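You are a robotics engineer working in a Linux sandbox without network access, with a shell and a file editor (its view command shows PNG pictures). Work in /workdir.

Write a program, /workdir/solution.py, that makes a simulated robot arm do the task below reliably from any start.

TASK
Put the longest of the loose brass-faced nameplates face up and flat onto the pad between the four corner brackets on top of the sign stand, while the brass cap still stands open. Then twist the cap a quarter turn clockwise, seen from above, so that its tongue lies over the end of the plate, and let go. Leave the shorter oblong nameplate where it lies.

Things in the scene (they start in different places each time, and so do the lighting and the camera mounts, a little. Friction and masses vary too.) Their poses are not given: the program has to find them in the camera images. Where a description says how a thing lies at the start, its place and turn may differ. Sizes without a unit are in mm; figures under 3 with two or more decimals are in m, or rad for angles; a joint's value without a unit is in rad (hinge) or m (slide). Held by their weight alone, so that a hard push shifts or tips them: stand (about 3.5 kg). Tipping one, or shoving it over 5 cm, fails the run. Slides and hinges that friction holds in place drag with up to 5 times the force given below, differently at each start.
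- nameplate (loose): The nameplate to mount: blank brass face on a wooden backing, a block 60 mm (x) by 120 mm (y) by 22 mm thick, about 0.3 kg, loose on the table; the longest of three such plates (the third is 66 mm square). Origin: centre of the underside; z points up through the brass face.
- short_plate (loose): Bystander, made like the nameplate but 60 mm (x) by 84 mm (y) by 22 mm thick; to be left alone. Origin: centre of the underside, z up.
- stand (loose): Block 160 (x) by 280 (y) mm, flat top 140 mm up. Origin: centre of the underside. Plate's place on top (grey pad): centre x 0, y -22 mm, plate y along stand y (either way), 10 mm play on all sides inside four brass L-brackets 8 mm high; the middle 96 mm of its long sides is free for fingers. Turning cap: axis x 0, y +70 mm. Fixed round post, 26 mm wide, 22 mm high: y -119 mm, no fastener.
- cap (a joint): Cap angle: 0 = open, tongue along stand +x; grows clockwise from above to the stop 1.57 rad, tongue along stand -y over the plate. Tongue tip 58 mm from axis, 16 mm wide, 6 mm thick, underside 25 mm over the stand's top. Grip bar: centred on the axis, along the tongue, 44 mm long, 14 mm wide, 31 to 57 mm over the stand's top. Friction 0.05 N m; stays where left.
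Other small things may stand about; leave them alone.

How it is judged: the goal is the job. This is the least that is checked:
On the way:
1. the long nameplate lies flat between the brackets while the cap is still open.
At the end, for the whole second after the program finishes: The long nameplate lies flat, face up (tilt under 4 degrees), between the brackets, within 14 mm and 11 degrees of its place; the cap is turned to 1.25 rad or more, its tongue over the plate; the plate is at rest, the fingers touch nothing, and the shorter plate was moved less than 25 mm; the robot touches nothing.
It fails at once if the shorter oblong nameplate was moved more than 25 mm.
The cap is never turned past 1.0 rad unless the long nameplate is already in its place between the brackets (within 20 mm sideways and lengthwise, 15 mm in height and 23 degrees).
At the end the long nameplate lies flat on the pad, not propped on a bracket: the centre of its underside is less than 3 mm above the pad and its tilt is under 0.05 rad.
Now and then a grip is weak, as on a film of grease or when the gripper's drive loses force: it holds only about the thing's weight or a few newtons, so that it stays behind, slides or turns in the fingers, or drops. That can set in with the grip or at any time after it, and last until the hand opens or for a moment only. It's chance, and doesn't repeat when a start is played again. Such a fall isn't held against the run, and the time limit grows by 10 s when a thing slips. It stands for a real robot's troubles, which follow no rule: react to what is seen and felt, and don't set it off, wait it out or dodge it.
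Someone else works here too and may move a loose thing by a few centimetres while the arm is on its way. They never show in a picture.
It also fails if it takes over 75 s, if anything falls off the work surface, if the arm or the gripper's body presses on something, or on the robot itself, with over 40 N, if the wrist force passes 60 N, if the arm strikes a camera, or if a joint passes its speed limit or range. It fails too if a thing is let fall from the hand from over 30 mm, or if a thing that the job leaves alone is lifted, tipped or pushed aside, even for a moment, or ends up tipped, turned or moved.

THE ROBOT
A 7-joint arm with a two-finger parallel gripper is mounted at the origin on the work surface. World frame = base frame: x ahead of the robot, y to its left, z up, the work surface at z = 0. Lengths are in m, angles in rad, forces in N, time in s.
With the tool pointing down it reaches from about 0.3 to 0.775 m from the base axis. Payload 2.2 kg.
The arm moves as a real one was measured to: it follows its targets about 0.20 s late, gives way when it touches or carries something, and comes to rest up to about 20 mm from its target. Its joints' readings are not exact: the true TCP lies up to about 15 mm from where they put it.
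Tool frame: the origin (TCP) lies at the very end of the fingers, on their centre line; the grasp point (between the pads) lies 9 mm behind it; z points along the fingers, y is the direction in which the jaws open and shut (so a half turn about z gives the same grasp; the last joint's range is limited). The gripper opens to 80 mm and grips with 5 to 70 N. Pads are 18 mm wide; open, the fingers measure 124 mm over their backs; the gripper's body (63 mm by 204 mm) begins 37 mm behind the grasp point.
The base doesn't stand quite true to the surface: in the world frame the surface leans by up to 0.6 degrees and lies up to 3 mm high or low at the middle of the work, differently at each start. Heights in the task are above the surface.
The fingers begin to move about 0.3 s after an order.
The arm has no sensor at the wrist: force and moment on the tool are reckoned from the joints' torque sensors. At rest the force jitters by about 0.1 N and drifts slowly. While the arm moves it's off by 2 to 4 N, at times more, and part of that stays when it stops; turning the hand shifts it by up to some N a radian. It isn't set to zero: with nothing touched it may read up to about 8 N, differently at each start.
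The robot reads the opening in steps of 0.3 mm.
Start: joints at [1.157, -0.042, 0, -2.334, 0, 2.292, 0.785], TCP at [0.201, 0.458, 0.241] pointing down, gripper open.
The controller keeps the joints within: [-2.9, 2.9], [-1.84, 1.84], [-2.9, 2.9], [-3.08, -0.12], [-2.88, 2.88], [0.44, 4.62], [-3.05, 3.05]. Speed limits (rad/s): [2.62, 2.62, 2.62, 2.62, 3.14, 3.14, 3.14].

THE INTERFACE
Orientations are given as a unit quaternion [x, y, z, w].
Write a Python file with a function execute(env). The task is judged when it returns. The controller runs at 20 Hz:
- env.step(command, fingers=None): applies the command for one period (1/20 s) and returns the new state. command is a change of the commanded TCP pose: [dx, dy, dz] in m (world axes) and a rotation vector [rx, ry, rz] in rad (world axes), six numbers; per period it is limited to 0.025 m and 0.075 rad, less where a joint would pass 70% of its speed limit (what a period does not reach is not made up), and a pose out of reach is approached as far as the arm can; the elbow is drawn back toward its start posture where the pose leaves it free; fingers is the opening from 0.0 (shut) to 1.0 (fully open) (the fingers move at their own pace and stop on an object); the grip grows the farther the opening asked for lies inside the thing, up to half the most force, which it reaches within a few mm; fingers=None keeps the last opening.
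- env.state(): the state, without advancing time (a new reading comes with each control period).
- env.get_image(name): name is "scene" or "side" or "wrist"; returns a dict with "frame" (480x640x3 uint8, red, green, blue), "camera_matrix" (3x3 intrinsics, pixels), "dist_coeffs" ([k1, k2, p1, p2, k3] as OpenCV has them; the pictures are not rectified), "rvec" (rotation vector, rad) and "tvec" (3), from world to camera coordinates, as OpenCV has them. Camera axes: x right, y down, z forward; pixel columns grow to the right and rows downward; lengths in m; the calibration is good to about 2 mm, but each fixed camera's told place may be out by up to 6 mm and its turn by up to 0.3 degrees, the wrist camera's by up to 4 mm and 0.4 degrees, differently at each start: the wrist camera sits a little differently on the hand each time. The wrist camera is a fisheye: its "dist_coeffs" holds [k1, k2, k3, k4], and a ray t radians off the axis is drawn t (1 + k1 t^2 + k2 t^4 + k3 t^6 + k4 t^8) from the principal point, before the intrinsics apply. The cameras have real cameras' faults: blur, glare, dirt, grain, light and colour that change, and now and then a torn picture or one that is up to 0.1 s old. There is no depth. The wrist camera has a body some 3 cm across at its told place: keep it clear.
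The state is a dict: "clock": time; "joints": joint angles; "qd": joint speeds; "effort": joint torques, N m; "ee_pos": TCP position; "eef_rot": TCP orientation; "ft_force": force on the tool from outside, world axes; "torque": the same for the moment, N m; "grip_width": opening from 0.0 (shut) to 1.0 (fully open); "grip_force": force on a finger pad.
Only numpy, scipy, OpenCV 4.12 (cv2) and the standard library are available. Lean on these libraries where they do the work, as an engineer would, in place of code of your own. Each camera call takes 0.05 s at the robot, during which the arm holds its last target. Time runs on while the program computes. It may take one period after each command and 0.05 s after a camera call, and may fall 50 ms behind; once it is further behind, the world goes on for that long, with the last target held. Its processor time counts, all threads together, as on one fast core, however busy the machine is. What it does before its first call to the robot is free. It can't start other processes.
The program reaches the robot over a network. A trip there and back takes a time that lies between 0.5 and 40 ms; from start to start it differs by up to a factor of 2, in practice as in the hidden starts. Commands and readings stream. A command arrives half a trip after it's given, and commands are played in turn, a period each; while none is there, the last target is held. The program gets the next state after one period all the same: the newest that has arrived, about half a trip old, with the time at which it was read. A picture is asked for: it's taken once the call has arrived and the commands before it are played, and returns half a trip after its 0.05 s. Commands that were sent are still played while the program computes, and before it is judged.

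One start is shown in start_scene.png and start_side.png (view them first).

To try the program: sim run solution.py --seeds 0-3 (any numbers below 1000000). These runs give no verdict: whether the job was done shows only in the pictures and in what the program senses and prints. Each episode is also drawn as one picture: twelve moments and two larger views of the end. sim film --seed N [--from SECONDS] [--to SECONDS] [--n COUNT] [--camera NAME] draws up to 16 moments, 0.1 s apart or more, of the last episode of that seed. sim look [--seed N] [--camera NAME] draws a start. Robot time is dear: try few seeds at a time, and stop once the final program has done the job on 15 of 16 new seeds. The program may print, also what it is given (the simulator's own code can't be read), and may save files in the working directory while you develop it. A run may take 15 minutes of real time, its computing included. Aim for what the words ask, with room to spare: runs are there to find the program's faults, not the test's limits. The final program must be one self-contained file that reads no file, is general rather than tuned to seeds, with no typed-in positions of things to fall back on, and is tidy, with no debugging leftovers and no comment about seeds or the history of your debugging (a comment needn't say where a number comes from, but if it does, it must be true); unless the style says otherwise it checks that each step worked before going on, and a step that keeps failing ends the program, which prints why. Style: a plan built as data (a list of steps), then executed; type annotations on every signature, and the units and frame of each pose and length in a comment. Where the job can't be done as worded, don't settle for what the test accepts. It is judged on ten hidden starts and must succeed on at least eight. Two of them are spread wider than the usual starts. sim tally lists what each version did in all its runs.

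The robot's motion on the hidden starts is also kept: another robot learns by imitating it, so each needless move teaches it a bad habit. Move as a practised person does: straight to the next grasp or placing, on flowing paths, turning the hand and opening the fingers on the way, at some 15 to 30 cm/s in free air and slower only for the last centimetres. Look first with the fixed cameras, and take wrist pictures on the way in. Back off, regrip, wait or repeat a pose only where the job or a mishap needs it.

View /workdir/start_scene.png

View /workdir/start_side.png

```bash
cd /workdir; ls -la; sim --help; sim run --help; sim look --help; sim film --help; nproc; python3 -c "import cv2,scipy,numpy;print(cv2.__version__,scipy.__version__,numpy.__version__)"
```

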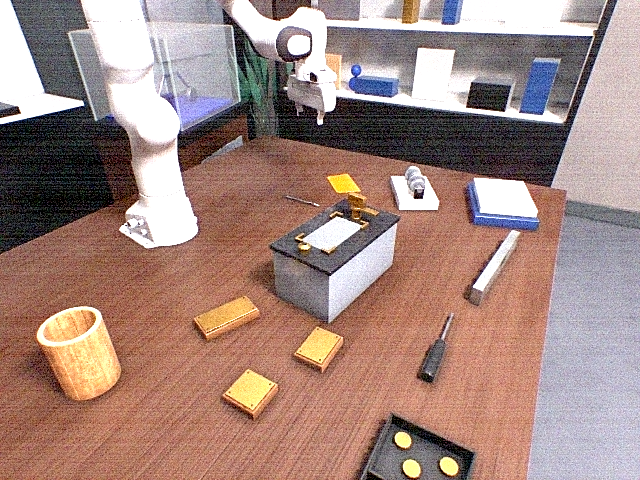

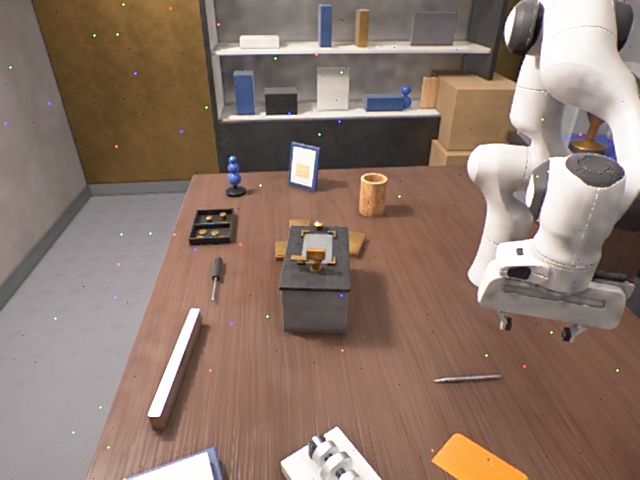

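```text
total 1088
drwxr-xr-x  3 agent agent   4096 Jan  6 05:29 .
drwxr-xr-x 23 root  root    4096 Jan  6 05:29 ..
drwxr-xr-x  2 agent agent   4096 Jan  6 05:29 pics
-rw-r--r--  1 agent agent 704117 Jan  1  1970 start_scene.png
-rw-r--r--  1 agent agent 393479 Jan  1  1970 start_side.png
usage: sim [-h] {run,look,film,tally} ...

positional arguments:
  {run,look,film,tally}

options:
  -h, --help            show this help message and exit
usage: sim run [-h] [--seeds SEEDS] [--film] program

positional arguments:
  program

options:
  -h, --help     show this help message and exit
  --seeds SEEDS
  --film
usage: sim look [-h] [--seed SEED] [--camera CAMERA]

options:
  -h, --help       show this help message and exit
  --seed SEED
  --camera CAMERA
usage: sim film [-h] [--seed SEED] [--from START] [--to STOP] [--n N]
                [--camera CAMERA]

options:
  -h, --help       show this help message and exit
  --seed SEED
  --from START
  --to STOP
  --n N
  --camera CAMERA
4
4.12.0 1.16.1 2.3.5
```

```bash
cd /workdir; for s in 1 2 3; do sim look --seed $s; done; sim look --seed 1 --camera wrist; ls pics; sim tally
```

```text
picture: /workdir/pics/look_1.png
picture: /workdir/pics/look_2.png
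picture: /workdir/pics/look_3.png
picture: /workdir/pics/look_4.png
look_1.png
look_2.png
look_3.png
look_4.png
no runs yet
```

View /workdir/pics/look_1.png

View /workdir/pics/look_2.png

View /workdir/pics/look_3.png

View /workdir/pics/look_4.png

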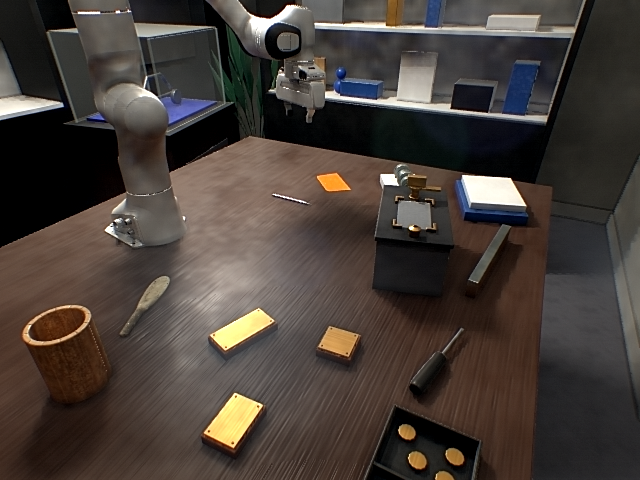

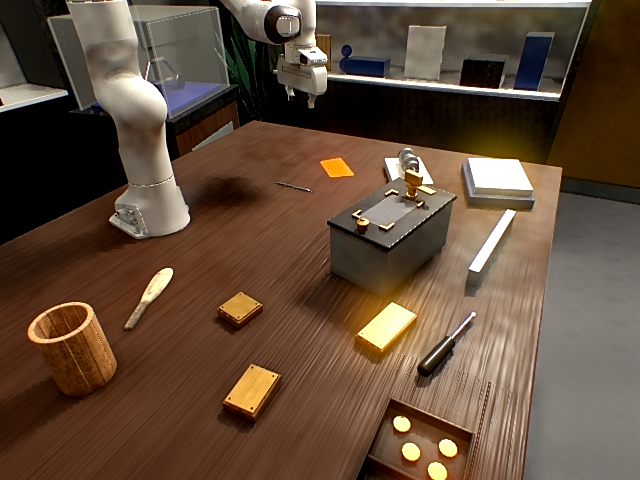

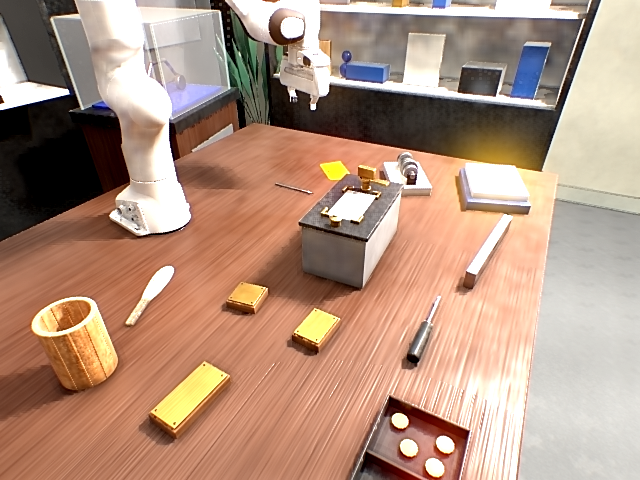

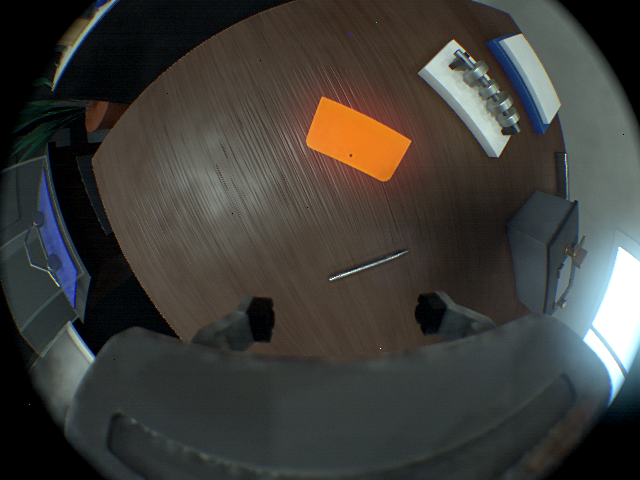

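```bash
cd /workdir; mkdir -p dev data; cat > dev/grab.py <<'E'
import pickle, os, numpy as np, time
def execute(env):
    d={'state':env.state()}
    for n in ('scene','side','wrist'):
        d[n]=[env.get_image(n) for _ in range(3 if n!='wrist' else 1)]
    d['state2']=env.state()
    k=0
    while os.path.exists(f'/workdir/data/start_{k}.pkl'): k+=1
    pickle.dump(d,open(f'/workdir/data/start_{k}.pkl','wb'))
    print(k, d['state'], d['state2']['clock'])
    for n in ('scene','side','wrist'):
        print(n,{a:np.round(b,4).tolist() for a,b in d[n][0].items() if a!='frame'})
E
time sim run dev/grab.py --seeds 0-0; ls data pics
```

```text
seed 0: ran (1.93 s)
  peaks (forces smoothed over 0.04 s; joint_speed as a share of its limit): {'wrist_N': 0.03, 'joint_speed': 0.0}
  printed:
    0 {'clock': 0.0, 'joints': array([ 1.15689710e+00, -3.75971360e-02,  1.05957083e-04, -2.33938135e+00,
            2.73960386e-08,  2.29206020e+00,  7.85405873e-01]), 'qd': array([-8.36076642e-04, -3.35240895e-04, -7.04214470e-04, -1.70542454e-04,
            2.38991652e-04,  1.37213563e-03,  1.29047396e-05]), 'effort': array([  0.57357964, -30.21303393,   0.55907058,  22.21771612,
             0.66508499,   1.96076838,  -0.18114997]), 'ee_pos': array([0.19999742, 0.45541988, 0.23689439]), 'eef_rot': array([ 0.83727547,  0.54675969, -0.00406976,  0.00266007]), 'ft_force': array([ 2.53329886,  3.47320635, -5.72858166]), 'torque': array([ 0.4442514 , -0.66888817, -0.21003084]), 'grip_force': 0.0, 'grip_width': 1.0008819875776396} 0.6167
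    scene {'camera_matrix': [[409.8, 0.0, 316.8], [0.0, 409.8, 245.8], [0.0, 0.0, 1.0]], 'dist_coeffs': [0.05, 0.0, 0.0, 0.0, 0.0], 'rvec': [2.1203, 0.5242, -0.2724], 'tvec': [-0.4293, -0.0537, 1.1503]}
    side {'camera_matrix': [[432.27, 0.0, 321.58], [0.0, 431.83, 240.52], [0.0, 0.0, 1.0]], 'dist_coeffs': [-0.0533, 0.0613, 0.0001, 0.0002, -0.0203], 'rvec': [0.0934, 2.6845, -1.519], 'tvec': [0.514, 0.1113, 1.2083]}
    wrist {'camera_matrix': [[213.0, 0.0, 319.5], [0.0, 213.1, 239.5], [0.0, 0.0, 1.0]], 'dist_coeffs': [-0.0129, -0.0052, 0.0, 0.0], 'rvec': [-2.7572, 0.5797, 0.0942], 'tvec': [0.0168, 0.429, 0.494]}
1 run
data:
start_0.pkl

pics:
look_1.png
look_2.png
look_3.png
look_4.png

real	0m8.858s
user	0m0.041s
sys	0m0.016s
```

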